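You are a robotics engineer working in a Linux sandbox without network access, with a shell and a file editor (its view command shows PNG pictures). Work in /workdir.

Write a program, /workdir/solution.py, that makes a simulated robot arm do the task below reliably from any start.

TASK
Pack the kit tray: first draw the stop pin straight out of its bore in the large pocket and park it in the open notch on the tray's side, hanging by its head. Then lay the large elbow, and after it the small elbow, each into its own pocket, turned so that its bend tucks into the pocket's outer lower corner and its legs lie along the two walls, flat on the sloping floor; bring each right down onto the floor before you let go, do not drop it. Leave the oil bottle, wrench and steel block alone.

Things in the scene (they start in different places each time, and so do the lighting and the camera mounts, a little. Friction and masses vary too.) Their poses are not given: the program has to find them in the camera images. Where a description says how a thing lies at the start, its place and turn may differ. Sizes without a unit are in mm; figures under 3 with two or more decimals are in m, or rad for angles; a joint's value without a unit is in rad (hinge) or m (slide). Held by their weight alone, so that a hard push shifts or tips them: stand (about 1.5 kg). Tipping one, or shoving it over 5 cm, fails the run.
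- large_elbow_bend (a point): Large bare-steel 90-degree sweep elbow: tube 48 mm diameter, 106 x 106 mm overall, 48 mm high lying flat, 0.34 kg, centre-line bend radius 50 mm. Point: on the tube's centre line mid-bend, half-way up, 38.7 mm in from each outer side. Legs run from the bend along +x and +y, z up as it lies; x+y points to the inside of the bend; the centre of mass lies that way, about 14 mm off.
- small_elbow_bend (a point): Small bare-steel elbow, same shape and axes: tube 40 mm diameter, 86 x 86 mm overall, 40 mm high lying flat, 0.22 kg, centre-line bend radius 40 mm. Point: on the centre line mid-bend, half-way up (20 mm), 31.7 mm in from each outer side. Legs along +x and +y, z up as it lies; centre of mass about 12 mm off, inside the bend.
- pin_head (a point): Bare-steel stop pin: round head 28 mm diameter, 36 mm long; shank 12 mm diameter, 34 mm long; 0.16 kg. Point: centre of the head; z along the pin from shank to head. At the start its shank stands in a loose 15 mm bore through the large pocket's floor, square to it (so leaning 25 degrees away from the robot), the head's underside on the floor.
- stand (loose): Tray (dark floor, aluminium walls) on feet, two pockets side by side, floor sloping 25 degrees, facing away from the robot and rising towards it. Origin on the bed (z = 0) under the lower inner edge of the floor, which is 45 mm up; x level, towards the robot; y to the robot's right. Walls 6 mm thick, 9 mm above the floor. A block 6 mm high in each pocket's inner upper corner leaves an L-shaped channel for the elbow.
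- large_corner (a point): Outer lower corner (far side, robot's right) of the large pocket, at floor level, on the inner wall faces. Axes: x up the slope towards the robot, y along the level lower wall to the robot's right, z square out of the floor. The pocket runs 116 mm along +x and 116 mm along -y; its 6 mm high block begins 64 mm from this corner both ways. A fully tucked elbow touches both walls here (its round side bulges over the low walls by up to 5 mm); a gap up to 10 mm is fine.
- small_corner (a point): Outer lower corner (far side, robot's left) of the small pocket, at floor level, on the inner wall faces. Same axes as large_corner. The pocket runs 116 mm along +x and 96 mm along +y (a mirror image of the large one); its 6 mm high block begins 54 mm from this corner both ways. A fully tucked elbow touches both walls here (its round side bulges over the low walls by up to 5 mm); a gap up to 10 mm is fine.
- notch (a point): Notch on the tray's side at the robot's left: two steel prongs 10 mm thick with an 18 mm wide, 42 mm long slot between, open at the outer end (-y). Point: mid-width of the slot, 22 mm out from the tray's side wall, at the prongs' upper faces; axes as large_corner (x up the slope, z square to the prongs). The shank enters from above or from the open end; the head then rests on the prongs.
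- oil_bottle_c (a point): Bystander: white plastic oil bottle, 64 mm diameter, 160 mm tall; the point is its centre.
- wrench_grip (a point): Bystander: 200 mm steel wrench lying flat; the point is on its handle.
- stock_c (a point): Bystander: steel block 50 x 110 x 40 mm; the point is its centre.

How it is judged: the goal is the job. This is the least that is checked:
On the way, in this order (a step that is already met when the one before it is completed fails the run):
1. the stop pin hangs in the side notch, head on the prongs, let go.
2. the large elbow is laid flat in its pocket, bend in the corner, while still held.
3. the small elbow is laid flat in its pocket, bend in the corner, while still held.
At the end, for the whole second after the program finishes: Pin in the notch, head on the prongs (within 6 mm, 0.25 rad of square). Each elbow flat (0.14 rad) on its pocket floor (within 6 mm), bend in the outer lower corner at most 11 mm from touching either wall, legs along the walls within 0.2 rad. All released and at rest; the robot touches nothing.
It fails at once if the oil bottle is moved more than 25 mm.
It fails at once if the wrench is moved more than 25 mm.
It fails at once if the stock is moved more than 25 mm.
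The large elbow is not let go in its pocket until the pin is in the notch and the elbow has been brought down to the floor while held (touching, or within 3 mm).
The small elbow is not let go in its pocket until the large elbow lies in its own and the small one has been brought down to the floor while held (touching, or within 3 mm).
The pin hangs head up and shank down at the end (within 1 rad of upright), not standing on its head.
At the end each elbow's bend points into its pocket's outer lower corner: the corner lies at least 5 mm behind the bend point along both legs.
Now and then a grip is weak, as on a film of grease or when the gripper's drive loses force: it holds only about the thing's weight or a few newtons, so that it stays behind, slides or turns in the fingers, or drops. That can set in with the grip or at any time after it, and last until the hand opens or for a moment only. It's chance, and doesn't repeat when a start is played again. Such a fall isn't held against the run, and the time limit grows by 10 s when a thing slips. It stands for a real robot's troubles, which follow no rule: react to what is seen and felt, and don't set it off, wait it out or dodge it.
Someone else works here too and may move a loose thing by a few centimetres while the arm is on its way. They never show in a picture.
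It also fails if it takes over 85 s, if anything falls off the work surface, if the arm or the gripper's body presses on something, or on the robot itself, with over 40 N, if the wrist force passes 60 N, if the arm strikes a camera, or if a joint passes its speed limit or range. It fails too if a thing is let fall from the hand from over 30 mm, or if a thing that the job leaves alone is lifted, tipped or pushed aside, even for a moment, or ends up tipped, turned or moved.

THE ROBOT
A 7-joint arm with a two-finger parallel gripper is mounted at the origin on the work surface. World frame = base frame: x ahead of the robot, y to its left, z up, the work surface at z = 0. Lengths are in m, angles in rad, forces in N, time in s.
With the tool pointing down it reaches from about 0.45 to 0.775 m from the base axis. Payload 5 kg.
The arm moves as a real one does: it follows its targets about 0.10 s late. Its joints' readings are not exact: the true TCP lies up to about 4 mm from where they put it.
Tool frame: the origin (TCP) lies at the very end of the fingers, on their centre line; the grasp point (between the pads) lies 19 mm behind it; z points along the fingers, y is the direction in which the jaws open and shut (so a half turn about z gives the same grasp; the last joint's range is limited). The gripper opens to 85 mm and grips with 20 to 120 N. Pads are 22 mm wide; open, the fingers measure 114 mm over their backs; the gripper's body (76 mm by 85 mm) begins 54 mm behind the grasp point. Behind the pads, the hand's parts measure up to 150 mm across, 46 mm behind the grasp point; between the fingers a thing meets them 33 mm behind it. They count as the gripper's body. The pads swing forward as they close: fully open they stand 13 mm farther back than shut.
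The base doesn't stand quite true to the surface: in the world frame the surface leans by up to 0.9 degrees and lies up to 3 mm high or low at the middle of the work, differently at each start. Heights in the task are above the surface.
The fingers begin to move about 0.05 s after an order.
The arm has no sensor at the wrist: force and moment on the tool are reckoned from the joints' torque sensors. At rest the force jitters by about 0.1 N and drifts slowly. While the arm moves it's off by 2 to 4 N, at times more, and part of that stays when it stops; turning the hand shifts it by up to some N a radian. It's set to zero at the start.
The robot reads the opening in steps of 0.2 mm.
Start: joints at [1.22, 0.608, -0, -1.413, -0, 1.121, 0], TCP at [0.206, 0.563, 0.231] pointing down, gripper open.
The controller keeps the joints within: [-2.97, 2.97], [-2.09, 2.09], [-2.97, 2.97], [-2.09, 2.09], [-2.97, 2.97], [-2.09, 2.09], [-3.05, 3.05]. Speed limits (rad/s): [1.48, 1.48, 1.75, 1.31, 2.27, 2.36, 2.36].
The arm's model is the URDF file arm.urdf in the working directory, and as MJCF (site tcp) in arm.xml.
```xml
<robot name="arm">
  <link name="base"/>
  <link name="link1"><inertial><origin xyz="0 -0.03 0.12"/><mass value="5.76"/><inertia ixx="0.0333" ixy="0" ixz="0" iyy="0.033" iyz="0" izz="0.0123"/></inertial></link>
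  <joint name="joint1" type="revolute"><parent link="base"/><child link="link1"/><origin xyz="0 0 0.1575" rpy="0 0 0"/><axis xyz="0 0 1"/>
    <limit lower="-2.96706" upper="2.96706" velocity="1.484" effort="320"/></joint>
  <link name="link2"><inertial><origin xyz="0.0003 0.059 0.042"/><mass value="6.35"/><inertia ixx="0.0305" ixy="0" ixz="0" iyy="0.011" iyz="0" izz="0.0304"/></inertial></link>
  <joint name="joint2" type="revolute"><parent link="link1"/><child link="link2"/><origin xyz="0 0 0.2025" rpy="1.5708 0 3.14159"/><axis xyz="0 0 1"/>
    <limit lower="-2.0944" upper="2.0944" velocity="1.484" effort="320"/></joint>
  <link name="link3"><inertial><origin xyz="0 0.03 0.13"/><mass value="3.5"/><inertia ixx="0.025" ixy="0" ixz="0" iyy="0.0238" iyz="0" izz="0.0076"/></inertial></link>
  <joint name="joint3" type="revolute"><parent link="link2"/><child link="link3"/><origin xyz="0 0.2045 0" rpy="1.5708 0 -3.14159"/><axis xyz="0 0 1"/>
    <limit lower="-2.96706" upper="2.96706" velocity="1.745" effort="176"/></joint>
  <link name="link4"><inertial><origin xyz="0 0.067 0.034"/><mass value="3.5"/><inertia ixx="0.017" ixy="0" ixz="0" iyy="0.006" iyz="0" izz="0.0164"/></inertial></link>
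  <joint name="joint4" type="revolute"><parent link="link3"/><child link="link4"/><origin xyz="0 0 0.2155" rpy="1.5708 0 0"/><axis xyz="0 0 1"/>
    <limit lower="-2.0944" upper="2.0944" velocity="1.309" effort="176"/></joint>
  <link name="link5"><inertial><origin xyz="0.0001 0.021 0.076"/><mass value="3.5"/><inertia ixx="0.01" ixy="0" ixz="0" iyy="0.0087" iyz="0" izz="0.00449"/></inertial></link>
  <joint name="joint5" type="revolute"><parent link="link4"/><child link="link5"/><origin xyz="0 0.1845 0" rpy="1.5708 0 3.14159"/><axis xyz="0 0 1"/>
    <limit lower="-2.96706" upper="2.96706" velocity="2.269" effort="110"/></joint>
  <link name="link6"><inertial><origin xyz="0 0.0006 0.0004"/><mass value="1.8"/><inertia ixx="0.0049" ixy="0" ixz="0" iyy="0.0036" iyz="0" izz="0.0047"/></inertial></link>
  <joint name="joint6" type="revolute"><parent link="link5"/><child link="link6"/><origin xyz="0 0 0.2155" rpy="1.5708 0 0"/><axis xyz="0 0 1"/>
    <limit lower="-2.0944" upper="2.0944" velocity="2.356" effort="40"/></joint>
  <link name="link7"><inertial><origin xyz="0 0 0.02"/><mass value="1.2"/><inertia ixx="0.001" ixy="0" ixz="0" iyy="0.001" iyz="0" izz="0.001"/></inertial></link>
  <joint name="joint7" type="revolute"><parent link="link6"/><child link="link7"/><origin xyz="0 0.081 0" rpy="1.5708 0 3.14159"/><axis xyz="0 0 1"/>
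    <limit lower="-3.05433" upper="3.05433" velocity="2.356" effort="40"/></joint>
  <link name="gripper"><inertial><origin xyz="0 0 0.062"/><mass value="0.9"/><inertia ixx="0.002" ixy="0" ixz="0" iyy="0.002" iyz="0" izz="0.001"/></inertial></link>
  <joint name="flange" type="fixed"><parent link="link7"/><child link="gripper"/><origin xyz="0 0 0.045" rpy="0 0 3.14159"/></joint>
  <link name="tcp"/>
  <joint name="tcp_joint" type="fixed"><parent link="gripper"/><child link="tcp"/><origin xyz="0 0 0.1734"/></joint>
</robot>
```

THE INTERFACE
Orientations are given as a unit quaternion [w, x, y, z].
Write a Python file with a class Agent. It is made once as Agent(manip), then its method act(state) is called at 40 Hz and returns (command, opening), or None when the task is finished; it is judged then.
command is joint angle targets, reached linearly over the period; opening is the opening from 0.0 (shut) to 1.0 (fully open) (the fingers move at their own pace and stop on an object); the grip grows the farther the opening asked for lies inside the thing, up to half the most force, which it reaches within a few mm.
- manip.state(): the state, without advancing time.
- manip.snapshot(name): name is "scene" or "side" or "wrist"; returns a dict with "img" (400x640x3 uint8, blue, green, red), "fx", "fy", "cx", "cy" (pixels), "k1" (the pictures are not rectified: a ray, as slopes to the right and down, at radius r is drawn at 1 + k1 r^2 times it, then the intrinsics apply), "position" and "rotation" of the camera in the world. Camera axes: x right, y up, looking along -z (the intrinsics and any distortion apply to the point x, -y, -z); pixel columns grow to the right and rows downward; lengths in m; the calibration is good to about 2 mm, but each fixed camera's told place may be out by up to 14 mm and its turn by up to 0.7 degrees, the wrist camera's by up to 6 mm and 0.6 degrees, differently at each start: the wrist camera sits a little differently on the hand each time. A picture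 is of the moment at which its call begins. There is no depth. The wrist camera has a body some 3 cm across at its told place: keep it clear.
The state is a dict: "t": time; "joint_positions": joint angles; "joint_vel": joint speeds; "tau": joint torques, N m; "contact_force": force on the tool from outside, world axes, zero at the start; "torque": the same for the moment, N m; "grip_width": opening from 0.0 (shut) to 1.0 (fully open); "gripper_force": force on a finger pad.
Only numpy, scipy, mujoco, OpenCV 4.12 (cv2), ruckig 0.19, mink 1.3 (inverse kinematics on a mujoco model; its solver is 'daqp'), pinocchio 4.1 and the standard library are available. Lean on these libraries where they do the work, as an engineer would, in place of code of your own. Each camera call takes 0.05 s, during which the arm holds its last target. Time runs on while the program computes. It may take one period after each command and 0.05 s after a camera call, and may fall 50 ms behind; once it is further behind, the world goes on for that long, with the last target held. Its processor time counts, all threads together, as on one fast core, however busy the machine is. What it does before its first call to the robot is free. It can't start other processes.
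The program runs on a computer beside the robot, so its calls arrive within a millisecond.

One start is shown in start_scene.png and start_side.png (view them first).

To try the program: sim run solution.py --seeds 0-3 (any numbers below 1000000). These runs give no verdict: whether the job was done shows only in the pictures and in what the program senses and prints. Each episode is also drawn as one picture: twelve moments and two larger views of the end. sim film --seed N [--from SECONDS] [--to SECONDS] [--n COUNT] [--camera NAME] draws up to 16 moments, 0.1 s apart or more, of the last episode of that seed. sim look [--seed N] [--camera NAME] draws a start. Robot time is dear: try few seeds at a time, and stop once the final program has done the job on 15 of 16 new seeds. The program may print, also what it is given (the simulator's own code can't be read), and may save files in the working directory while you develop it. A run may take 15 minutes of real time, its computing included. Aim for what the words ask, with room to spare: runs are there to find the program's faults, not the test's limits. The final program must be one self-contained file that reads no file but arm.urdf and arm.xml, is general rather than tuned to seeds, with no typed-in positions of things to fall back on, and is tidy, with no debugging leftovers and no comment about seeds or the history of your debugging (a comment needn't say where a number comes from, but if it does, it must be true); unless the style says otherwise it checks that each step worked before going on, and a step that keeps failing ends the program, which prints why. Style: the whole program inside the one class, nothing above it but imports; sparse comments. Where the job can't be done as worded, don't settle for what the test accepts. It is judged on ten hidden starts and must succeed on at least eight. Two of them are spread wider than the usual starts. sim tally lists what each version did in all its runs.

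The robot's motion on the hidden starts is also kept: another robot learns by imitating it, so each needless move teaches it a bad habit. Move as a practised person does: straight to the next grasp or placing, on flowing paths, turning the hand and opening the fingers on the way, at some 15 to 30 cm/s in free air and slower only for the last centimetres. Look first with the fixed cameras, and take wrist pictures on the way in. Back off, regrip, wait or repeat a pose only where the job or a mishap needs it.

```bash
cd /workdir; ls -la; cat arm.xml; sim --help; nproc
```

View /workdir/start_scene.png

View /workdir/start_side.png

```text
total 672
drwxr-xr-x  3 agent agent   4096 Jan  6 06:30 .
drwxr-xr-x 23 root  root    4096 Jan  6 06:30 ..
-rw-r--r--  1 agent agent   3293 Jan  1  1970 arm.urdf
-rw-r--r--  1 agent agent   2247 Jan  1  1970 arm.xml
drwxr-xr-x  2 agent agent   4096 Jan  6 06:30 pics
-rw-r--r--  1 agent agent 342981 Jan  1  1970 start_scene.png
-rw-r--r--  1 agent agent 323403 Jan  1  1970 start_side.png
<mujoco model="arm">
  <compiler angle="radian" eulerseq="XYZ"/>
  <worldbody>
    <body name="link1" pos="0 0 0.1575" euler="0 0 0">
      <joint name="joint1" axis="0 0 1" range="-2.96706 2.96706" armature="6.59"/>
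      <inertial pos="0 -0.03 0.12" mass="5.76" fullinertia="0.0333 0.033 0.0123 0 0 0"/>
      <body name="link2" pos="0 0 0.2025" euler="1.5708 0 3.14159">
        <joint name="joint2" axis="0 0 1" range="-2.0944 2.0944" armature="6.58"/>
        <inertial pos="0.0003 0.059 0.042" mass="6.35" fullinertia="0.0305 0.011 0.0304 0 0 0"/>
        <body name="link3" pos="0 0.2045 0" euler="1.5708 0 -3.14159">
          <joint name="joint3" axis="0 0 1" range="-2.96706 2.96706" armature="3.12"/>
          <inertial pos="0 0.03 0.13" mass="3.5" fullinertia="0.025 0.0238 0.0076 0 0 0"/>
          <body name="link4" pos="0 0 0.2155" euler="1.5708 0 0">
            <joint name="joint4" axis="0 0 1" range="-2.0944 2.0944" armature="3.12"/>
            <inertial pos="0 0.067 0.034" mass="3.5" fullinertia="0.017 0.006 0.0164 0 0 0"/>
            <body name="link5" pos="0 0.1845 0" euler="1.5708 0 3.14159">
              <joint name="joint5" axis="0 0 1" range="-2.96706 2.96706" armature="1.76"/>
              <inertial pos="0.0001 0.021 0.076" mass="3.5" fullinertia="0.01 0.0087 0.00449 0 0 0"/>
              <body name="link6" pos="0 0 0.2155" euler="1.5708 0 0">
                <joint name="joint6" axis="0 0 1" range="-2.0944 2.0944" armature="0.512"/>
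                <inertial pos="0 0.0006 0.0004" mass="1.8" fullinertia="0.0049 0.0036 0.0047 0 0 0"/>
                <body name="link7" pos="0 0.081 0" euler="1.5708 0 3.14159">
                  <joint name="joint7" axis="0 0 1" range="-3.05433 3.05433" armature="0.504"/>
                  <inertial pos="0 0 0.02" mass="1.2" fullinertia="0.001 0.001 0.001 0 0 0"/>
                  <body name="gripper" pos="0 0 0.045" euler="0 0 3.14159">
                    <inertial pos="0 0 0.062" mass="0.9" diaginertia="0.002 0.002 0.001"/>
                    <site name="tcp" pos="0 0 0.1734"/>
                  </body>
                </body>
              </body>
            </body>
          </body>
        </body>
      </body>
    </body>
  </worldbody>
</mujoco>usage: sim [-h] {run,look,film,tally} ...

positional arguments:
  {run,look,film,tally}

options:
  -h, --help            show this help message and exit
4
```

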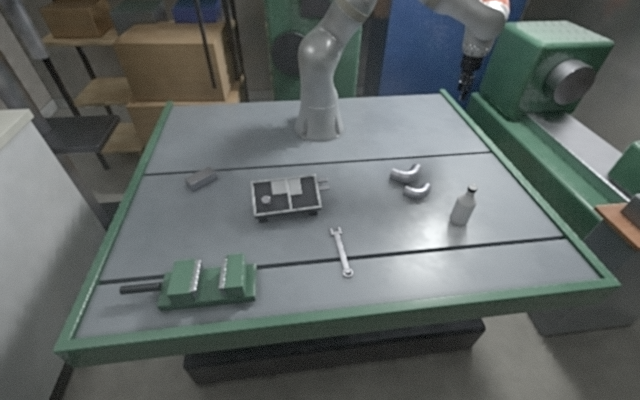

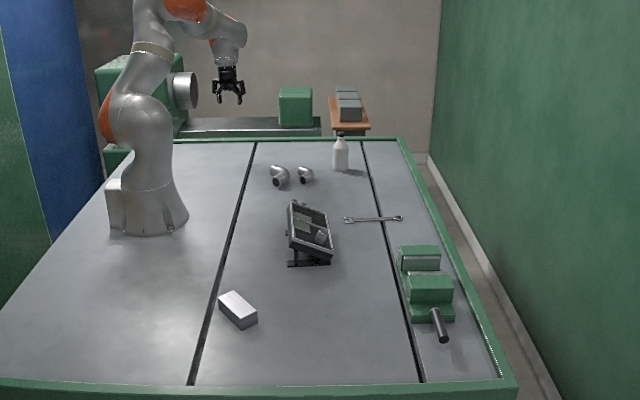

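```bash
cd /workdir; for c in run look film tally; do sim $c --help; done; ls pics; python -c "
import cv2,mujoco,scipy,sys;print(sys.version,mujoco.__version__,scipy.__version__)"; pip list 2>/dev/null; lscpu | head -20
```

```bash
cd /workdir; python -c "
import cv2
a=cv2.imread('start_scene.png')[140:290,220:490];b=cv2.imread('start_side.png')[130:280,200:470]
import numpy as np
cv2.imwrite('/tmp/z.png',cv2.resize(np.vstack([a,b]),None,fx=4,fy=4,interpolation=cv2.INTER_CUBIC))"
```

View /tmp/z.png

```text
usage: sim run [-h] [--seeds SEEDS] [--film] program

positional arguments:
  program

options:
  -h, --help     show this help message and exit
  --seeds SEEDS
  --film
usage: sim look [-h] [--seed SEED] [--camera CAMERA]

options:
  -h, --help       show this help message and exit
  --seed SEED
  --camera CAMERA
usage: sim film [-h] [--seed SEED] [--from START] [--to STOP] [--n N]
                [--camera CAMERA]

options:
  -h, --help       show this help message and exit
  --seed SEED
  --from START
  --to STOP
  --n N
  --camera CAMERA
usage: sim tally [-h] [program]

positional arguments:
  program

options:
  -h, --help  show this help message and exit
3.13.15 (main, Aug  5 2026, 12:25:43) [GCC 15.3.0] 3.10.0 1.16.1
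bash: lscpu: command not found
```

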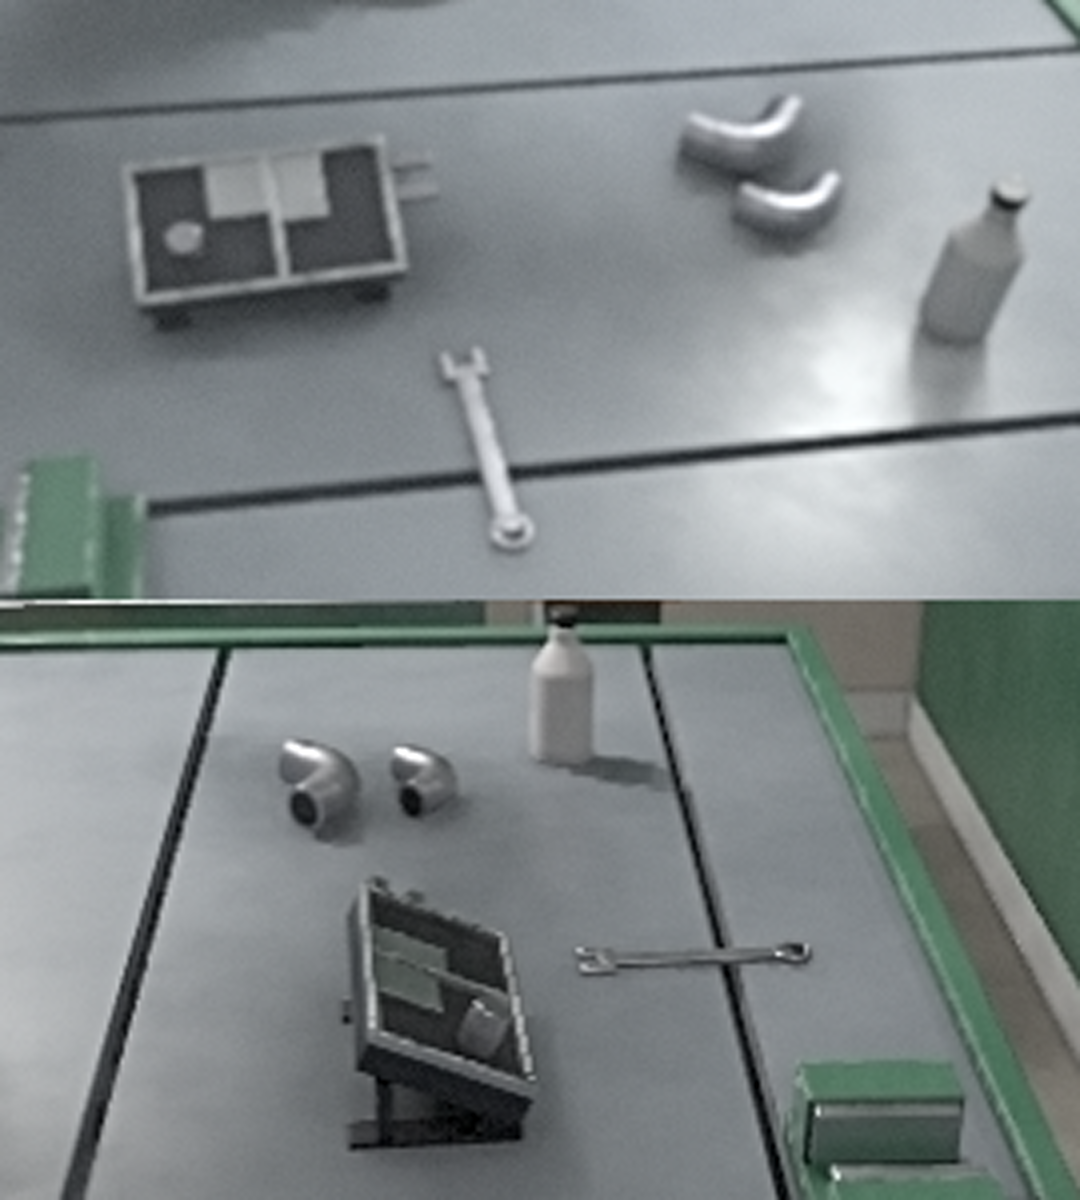

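```bash
cd /workdir; mkdir -p data dev; cat > dev/snap.py <<'E'
import pickle,time,glob
class Agent:
    def __init__(s,m): s.m=m
    def act(s,st):
        d={n:s.m.snapshot(n) for n in ('scene','side','wrist')}
        d['st']=st
        print({k:v for k,v in st.items()})
        for n in ('scene','side','wrist'): print(n,{k:v for k,v in d[n].items() if k!='img'})
        pickle.dump(d,open('data/s_%d.pkl'%(time.time()*1000),'wb'))
        return None
E
time sim run dev/snap.py --seeds 0-1; ls data pics
```

```text
seed 0: ran (1.45 s)
  peaks (forces smoothed over 0.04 s; joint_speed as a share of its limit): {'wrist_N': 0.02, 'joint_speed': 0.0}
  printed:
    {'t': 0.0, 'joint_positions': array([ 1.21999571e+00,  6.07797846e-01,  8.11577245e-06, -1.41319794e+00,
           -1.45139494e-07,  1.12058983e+00,  7.96152494e-06]), 'joint_vel': array([-4.92626704e-04, -2.50874249e-04, -7.15696403e-04,  7.97742547e-05,
            5.68259705e-04,  7.30643813e-04,  6.66719894e-06]), 'tau': array([-2.33777332e-01, -5.84089948e+01, -5.45054719e-01,  2.37554638e+01,
           -6.51992109e-01,  3.73515016e-02,  3.85767476e-02]), 'contact_force': array([0., 0., 0.]), 'torque': array([-0.00217942, -0.00140973, -0.00327819]), 'gripper_force': 0.0, 'grip_width': 1.0011475409836064}
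    scene {'fx': 322.78776270943376, 'fy': 322.78776270943376, 'cx': 321.25599503977855, 'cy': 197.46059847491526, 'k1': 0.003286293737940095, 'position': array([ 1.34856071, -0.18895743,  0.87148834]), 'rotation': array([0.70461399, 0.29522173, 0.23866529, 0.59950157])}
    side {'fx': 497.9880167486392, 'fy': 497.9880167486392, 'cx': 321.00026983135353, 'cy': 201.60083018511523, 'k1': -0.15046540125995503, 'position': array([ 0.53740264, -1.50723433,  0.78830657]), 'rotation': array([ 0.84812515,  0.5294317 , -0.01129673, -0.01606837])}
    wrist {'fx': 290.1081997795659, 'fy': 290.1081997795659, 'cx': 316.8248085701581, 'cy': 199.32213258995523, 'k1': -0.002711283287294357, 'position': array([0.25287746, 0.62309914, 0.37298776]), 'rotation': array([ 0.97442953, -0.14173228,  0.02519856, -0.17252271])}
seed 1: ran (1.45 s)
  peaks (forces smoothed over 0.04 s; joint_speed as a share of its limit): {'wrist_N': 0.03, 'joint_speed': 0.0}
  printed:
    {'t': 0.0, 'joint_positions': array([ 1.22000088e+00,  6.07802529e-01,  9.00371823e-07, -1.41320319e+00,
            1.44778581e-06,  1.12060335e+00, -2.18853933e-06]), 'joint_vel': array([-0.00063132, -0.00012886,  0.00068319,  0.00072817,  0.00041838,
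            0.00071671,  0.00022607]), 'tau': array([-7.14127172e-01, -5.79177850e+01, -7.47912246e-01,  2.39875235e+01,
           -6.39487345e-01,  1.79443842e-02,  3.79001456e-02]), 'contact_force': array([0., 0., 0.]), 'torque': array([ 0.00323495, -0.00740143,  0.00218979]), 'gripper_force': 0.0, 'grip_width': 1.0011475409836064}
    scene {'fx': 322.78776270943376, 'fy': 322.78776270943376, 'cx': 321.25599503977855, 'cy': 197.46059847491526, 'k1': 0.003286293737940095, 'position': array([ 1.36475076, -0.20008091,  0.81454852]), 'rotation': array([0.71064192, 0.30682657, 0.24634083, 0.58323384])}
    side {'fx': 497.9880167486392, 'fy': 497.9880167486392, 'cx': 321.00026983135353, 'cy': 201.60083018511523, 'k1': -0.15046540125995503, 'position': array([ 0.5471024 , -1.48643542,  0.81479557]), 'rotation': array([ 0.8540459 ,  0.51896265,  0.00184388, -0.0357766 ])}
    wrist {'fx': 290.1081997795659, 'fy': 290.1081997795659, 'cx': 316.8248085701581, 'cy': 199.32213258995523, 'k1': -0.002711283287294357, 'position': array([0.2528722 , 0.62310166, 0.37298735]), 'rotation': array([ 0.97442954, -0.1417323 ,  0.02519853, -0.17252262])}
2 run
data:
s_1799217077799.pkl
s_1799217077848.pkl

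pics:

real	0m4.476s
user	0m0.031s
sys	0m0.008s
```

```bash
cd /workdir; rm data/*; sed -i '/print/d' dev/snap.py; sim run dev/snap.py --seeds 0-23 | tail -3; cat > dev/mont.py <<'E'
import pickle,glob,cv2,numpy as np
fs=sorted(glob.glob('data/s_*.pkl'));D=[pickle.load(open(f,'rb')) for f in fs]
for n,(sl) in dict(scene=np.s_[90:330,120:560],side=np.s_[100:340,130:570]).items():
  for h in range(2):
    ims=[d[n]['img'][sl] for d in D[h*12:h*12+12]]
    cv2.imwrite(f'/tmp/{n}{h}.png',np.vstack([np.hstack(ims[i*3:i*3+3]) for i in range(4)]))
cv2.imwrite('/tmp/w.png',np.vstack([np.hstack([D[i*2+j]['wrist']['img'] for j in range(2)]) for i in range(2)]))
E
python dev/mont.py
```

View /tmp/scene0.png

View /tmp/scene1.png

View /tmp/side0.png

View /tmp/w.png

```text
seed 23: ran (1.45 s)
  peaks (forces smoothed over 0.04 s; joint_speed as a share of its limit): {'wrist_N': 0.03, 'joint_speed': 0.0}
24 run
```

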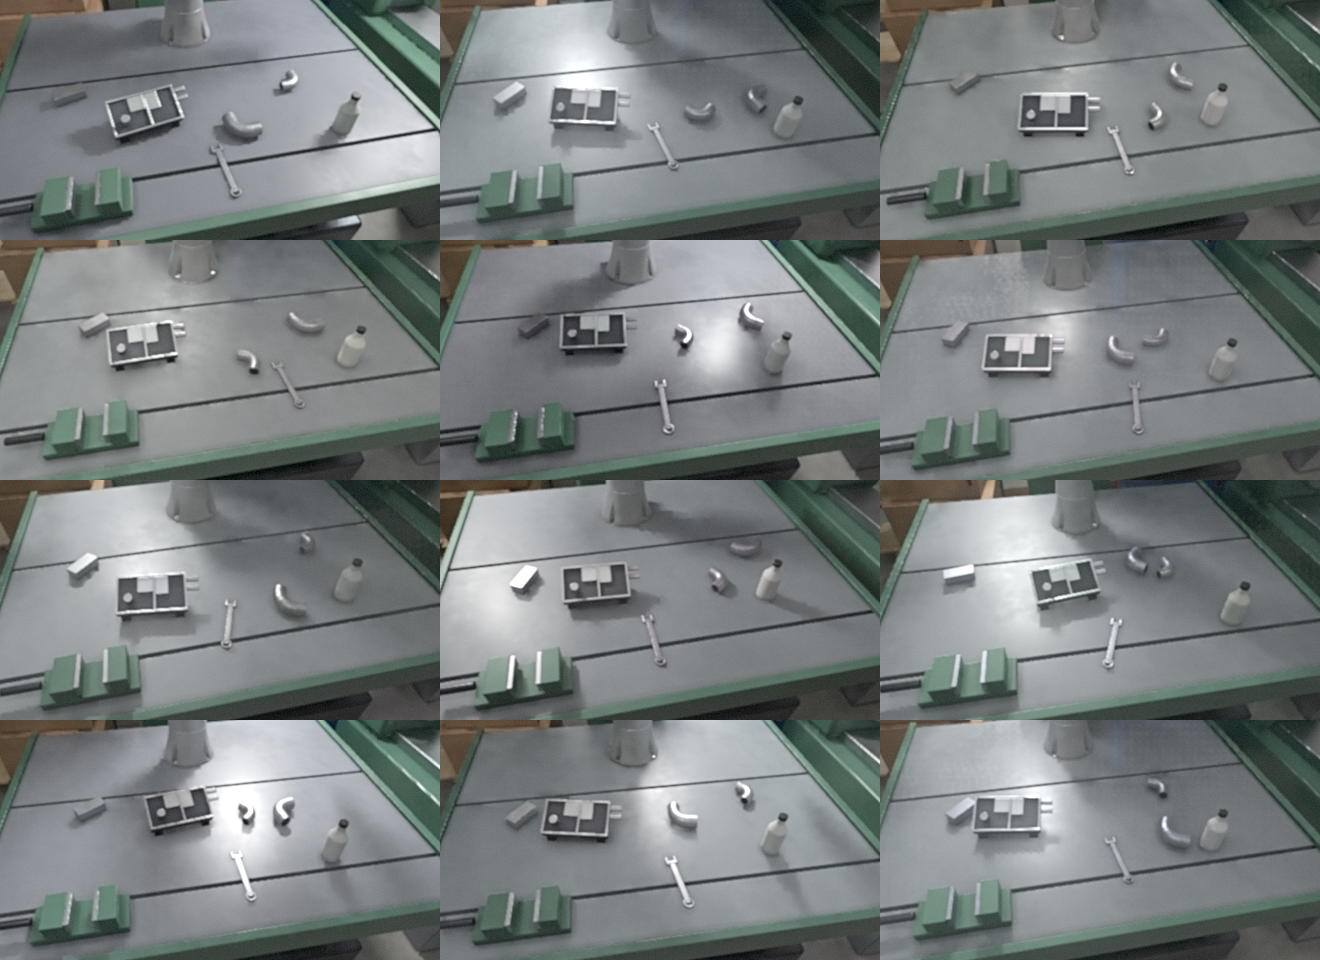

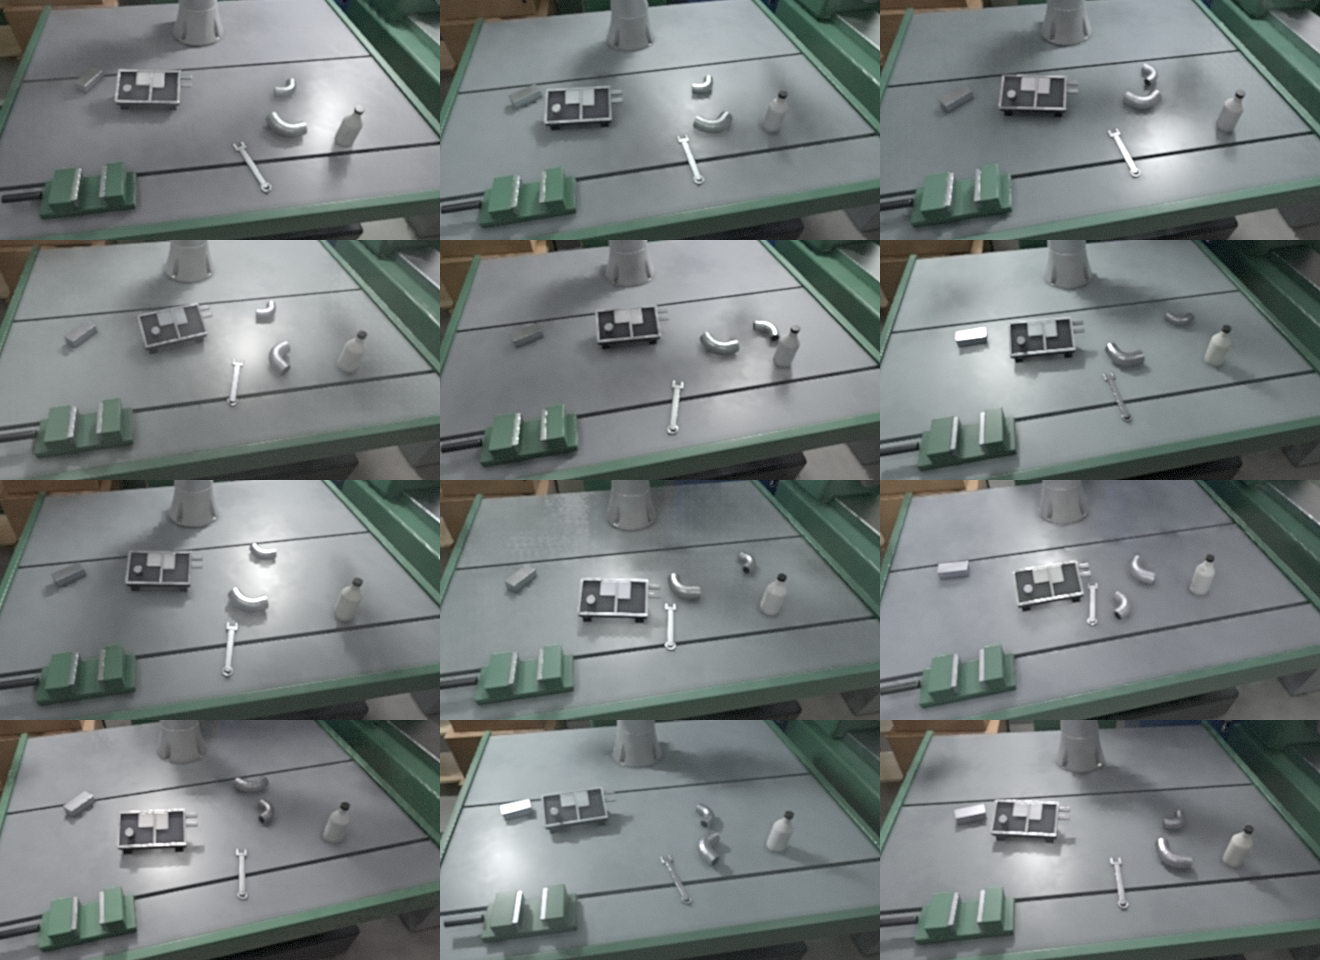

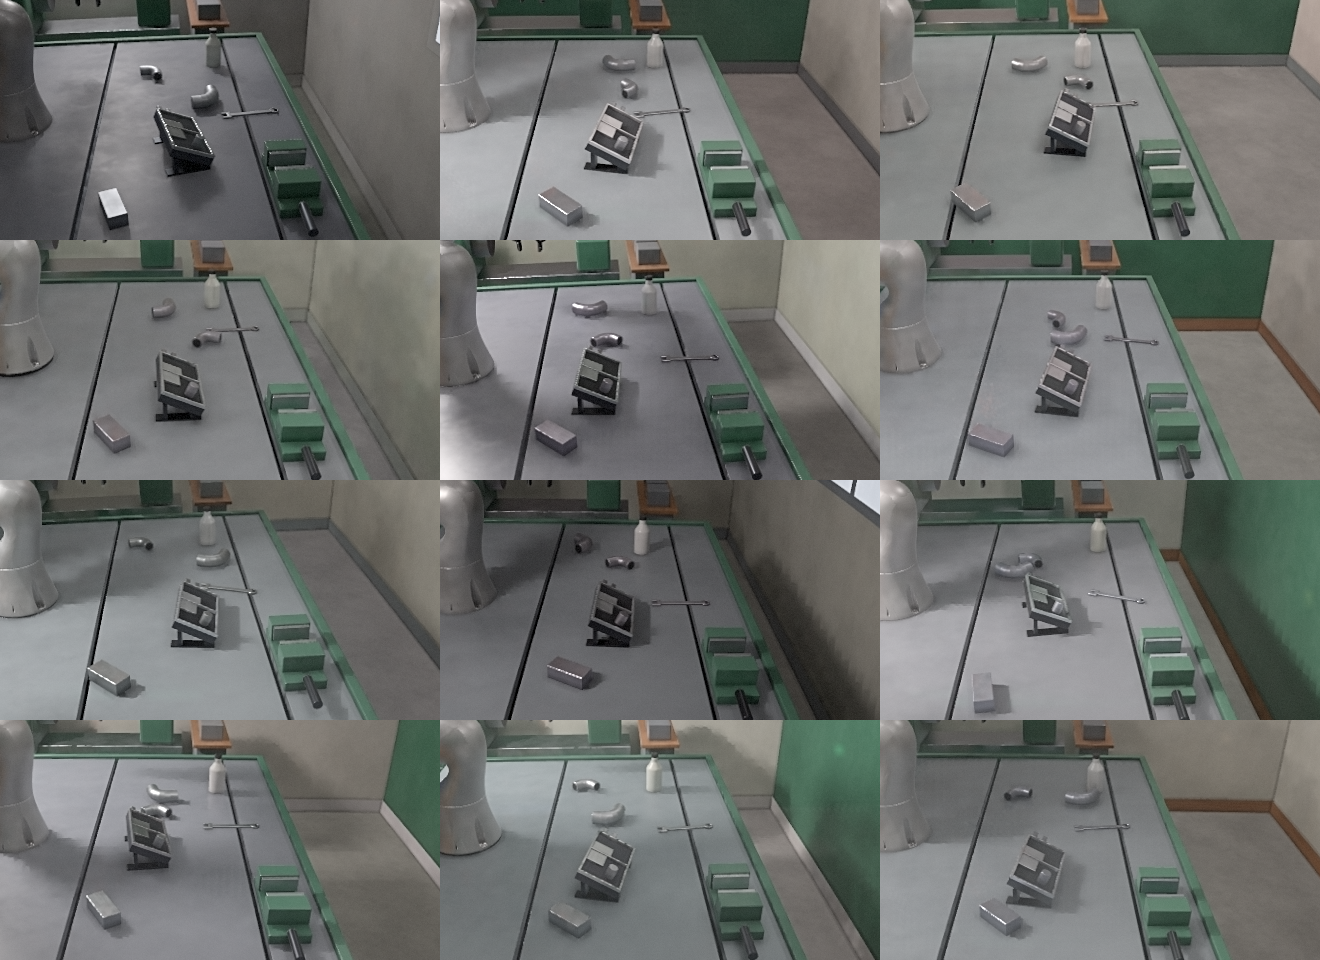

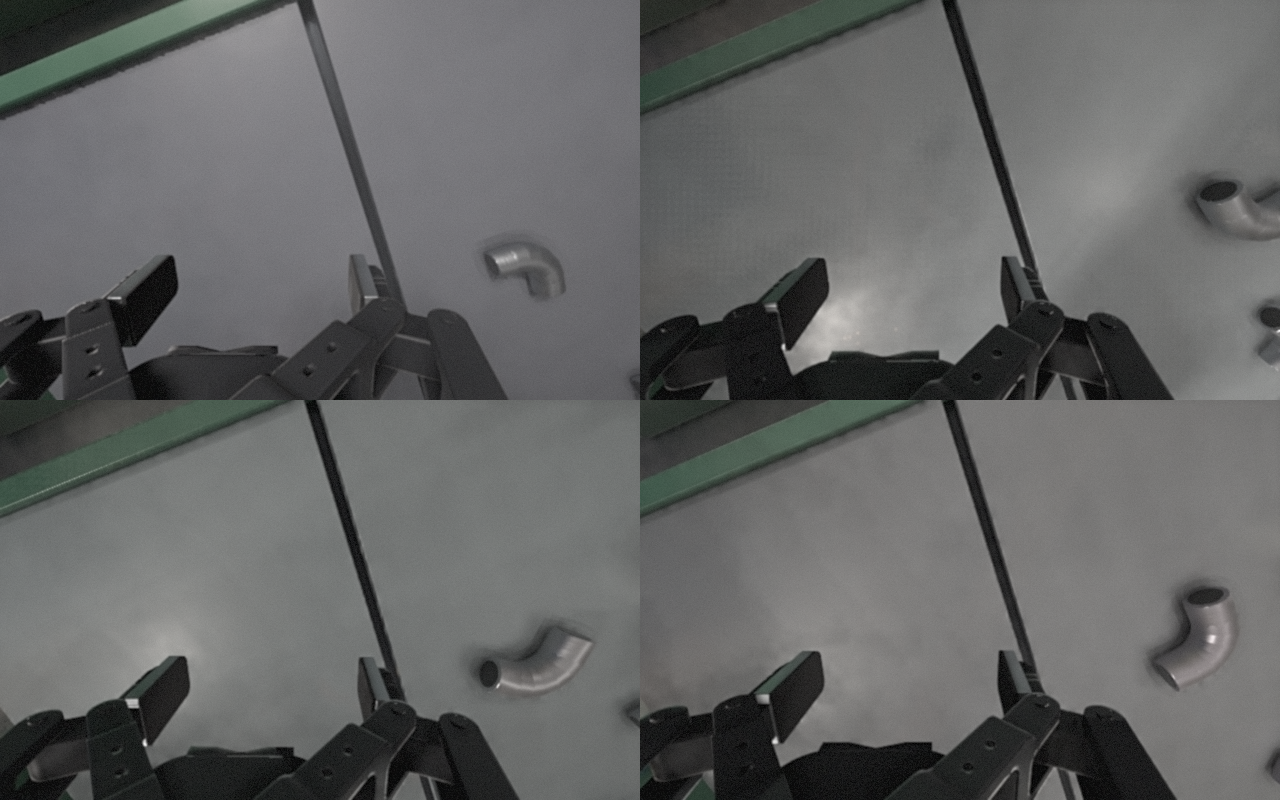

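```bash
cd /workdir; cat > dev/survey.py <<'E'
import pickle,time,numpy as np,mujoco,mink
from scipy.spatial.transform import Rotation as Ro
class Agent:
    def __init__(s,m):
        s.m=m; s.model=mujoco.MjModel.from_xml_path('arm.xml'); s.c=mink.Configuration(s.model)
        s.t=mink.FrameTask('tcp','site',1,.3,lm_damping=1e-3); s.p=mink.PostureTask(s.model,[0,0,.02,0,0,0,0]); s.p.set_target(np.zeros(7))
        s.g=s.run(); s.log=[]; s.pics=[]
    def act(s,st):
        s.st=st; r=next(s.g,None); s.log.append((st,r))
        if r is None: pickle.dump((s.log,s.pics),open('data/v_%d.pkl'%(time.time()*1000),'wb'))
        return r
    def R(s,v): return (Ro.from_rotvec([v[3],v[4],0])*Ro.from_rotvec([0,0,v[5]])).as_matrix()@np.diag([-1.,1,-1])
    def snap(s):
        st=s.m.state(); d=s.m.snapshot('wrist'); d['st']=st; s.pics.append(d)
    def run(s):
        s.c.update(s.st['joint_positions']); T=s.c.get_transform_frame_to_world('tcp','site'); print(T.rotation().as_matrix())
        cur=np.r_[T.translation(),0,0,1.22]; s.snap(); op=1.
        for g,D in [((.55,.25,.2,0,0,.4),2.2),((.6,-.07,.2,0,.4,0),2),((.6,.05,.15,0,.4,0),1),((.6,-.13,.16,0,.4,.8),1.2),((.58,0,.16,0,.1,-1.3),2),((.58,.1,.16,.4,.1,1.5),2.6),((.55,.25,.12,0,0,.5),1.5)]:
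            g=np.array(g); n=int(D*40)
            for i in range(1,n+13):
                u=min(i/n,1); v=cur+(g-cur)*(10*u**3-15*u**4+6*u**5)
                s.t.set_target(mink.SE3.from_rotation_and_translation(mink.SO3.from_matrix(s.R(v)),v[:3]))
                for k in range(2): s.c.integrate_inplace(mink.solve_ik(s.c,[s.t,s.p],.025,'daqp',1e-6),.025)
                yield s.c.q.copy(),op
                if i==n//2: s.snap()
            s.snap(); cur=g
        for op in (.8,.56,.45,.33,0):
            for i in range(14): yield s.c.q.copy(),op
            s.snap()
E
sim run dev/survey.py --seeds 1-2; python -c "
import pickle,glob,cv2,numpy as np
for k,f in enumerate(sorted(glob.glob('data/v_*'))):
  l,p=pickle.load(open(f,'rb'));print(len(p))
  cv2.imwrite(f'/tmp/v{k}.png',np.vstack([np.hstack([p[j]['img'] for j in r]) for r in ((1,2,3),(4,6,8),(10,12,14),(16,18,19))]))
"
```

View /tmp/v0.png

```text
seed 1: stopped at 7.18 s: the force at the wrist passed 60 N (7.18 s)
  peaks (forces smoothed over 0.04 s; joint_speed as a share of its limit): {'wrist_N': 69.36, 'joint_speed': 1.05}
  printed:
    [[ 3.43640489e-01  9.39101280e-01 -1.00260449e-05]
     [ 9.39101280e-01 -3.43640489e-01 -1.66352603e-05]
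     [-1.90675492e-05 -3.69892256e-06 -1.00000000e+00]]
seed 2: stopped at 7.11 s: the force at the wrist passed 60 N (7.11 s)
  peaks (forces smoothed over 0.04 s; joint_speed as a share of its limit): {'wrist_N': 63.48, 'joint_speed': 1.04}
  printed:
    [[ 3.43632319e-01  9.39104270e-01 -6.90918126e-06]
     [ 9.39104270e-01 -3.43632319e-01 -1.74889961e-05]
     [-1.87982089e-05 -4.78657360e-07 -1.00000000e+00]]
seed 1 drawn, picture: /workdir/pics/film_28_1.png
seed 2 drawn, picture: /workdir/pics/film_28_2.png
2 run
```

```text
The path /tmp/v0.png does not exist. Please provide a valid path.
```

View /workdir/pics/film_28_1.png

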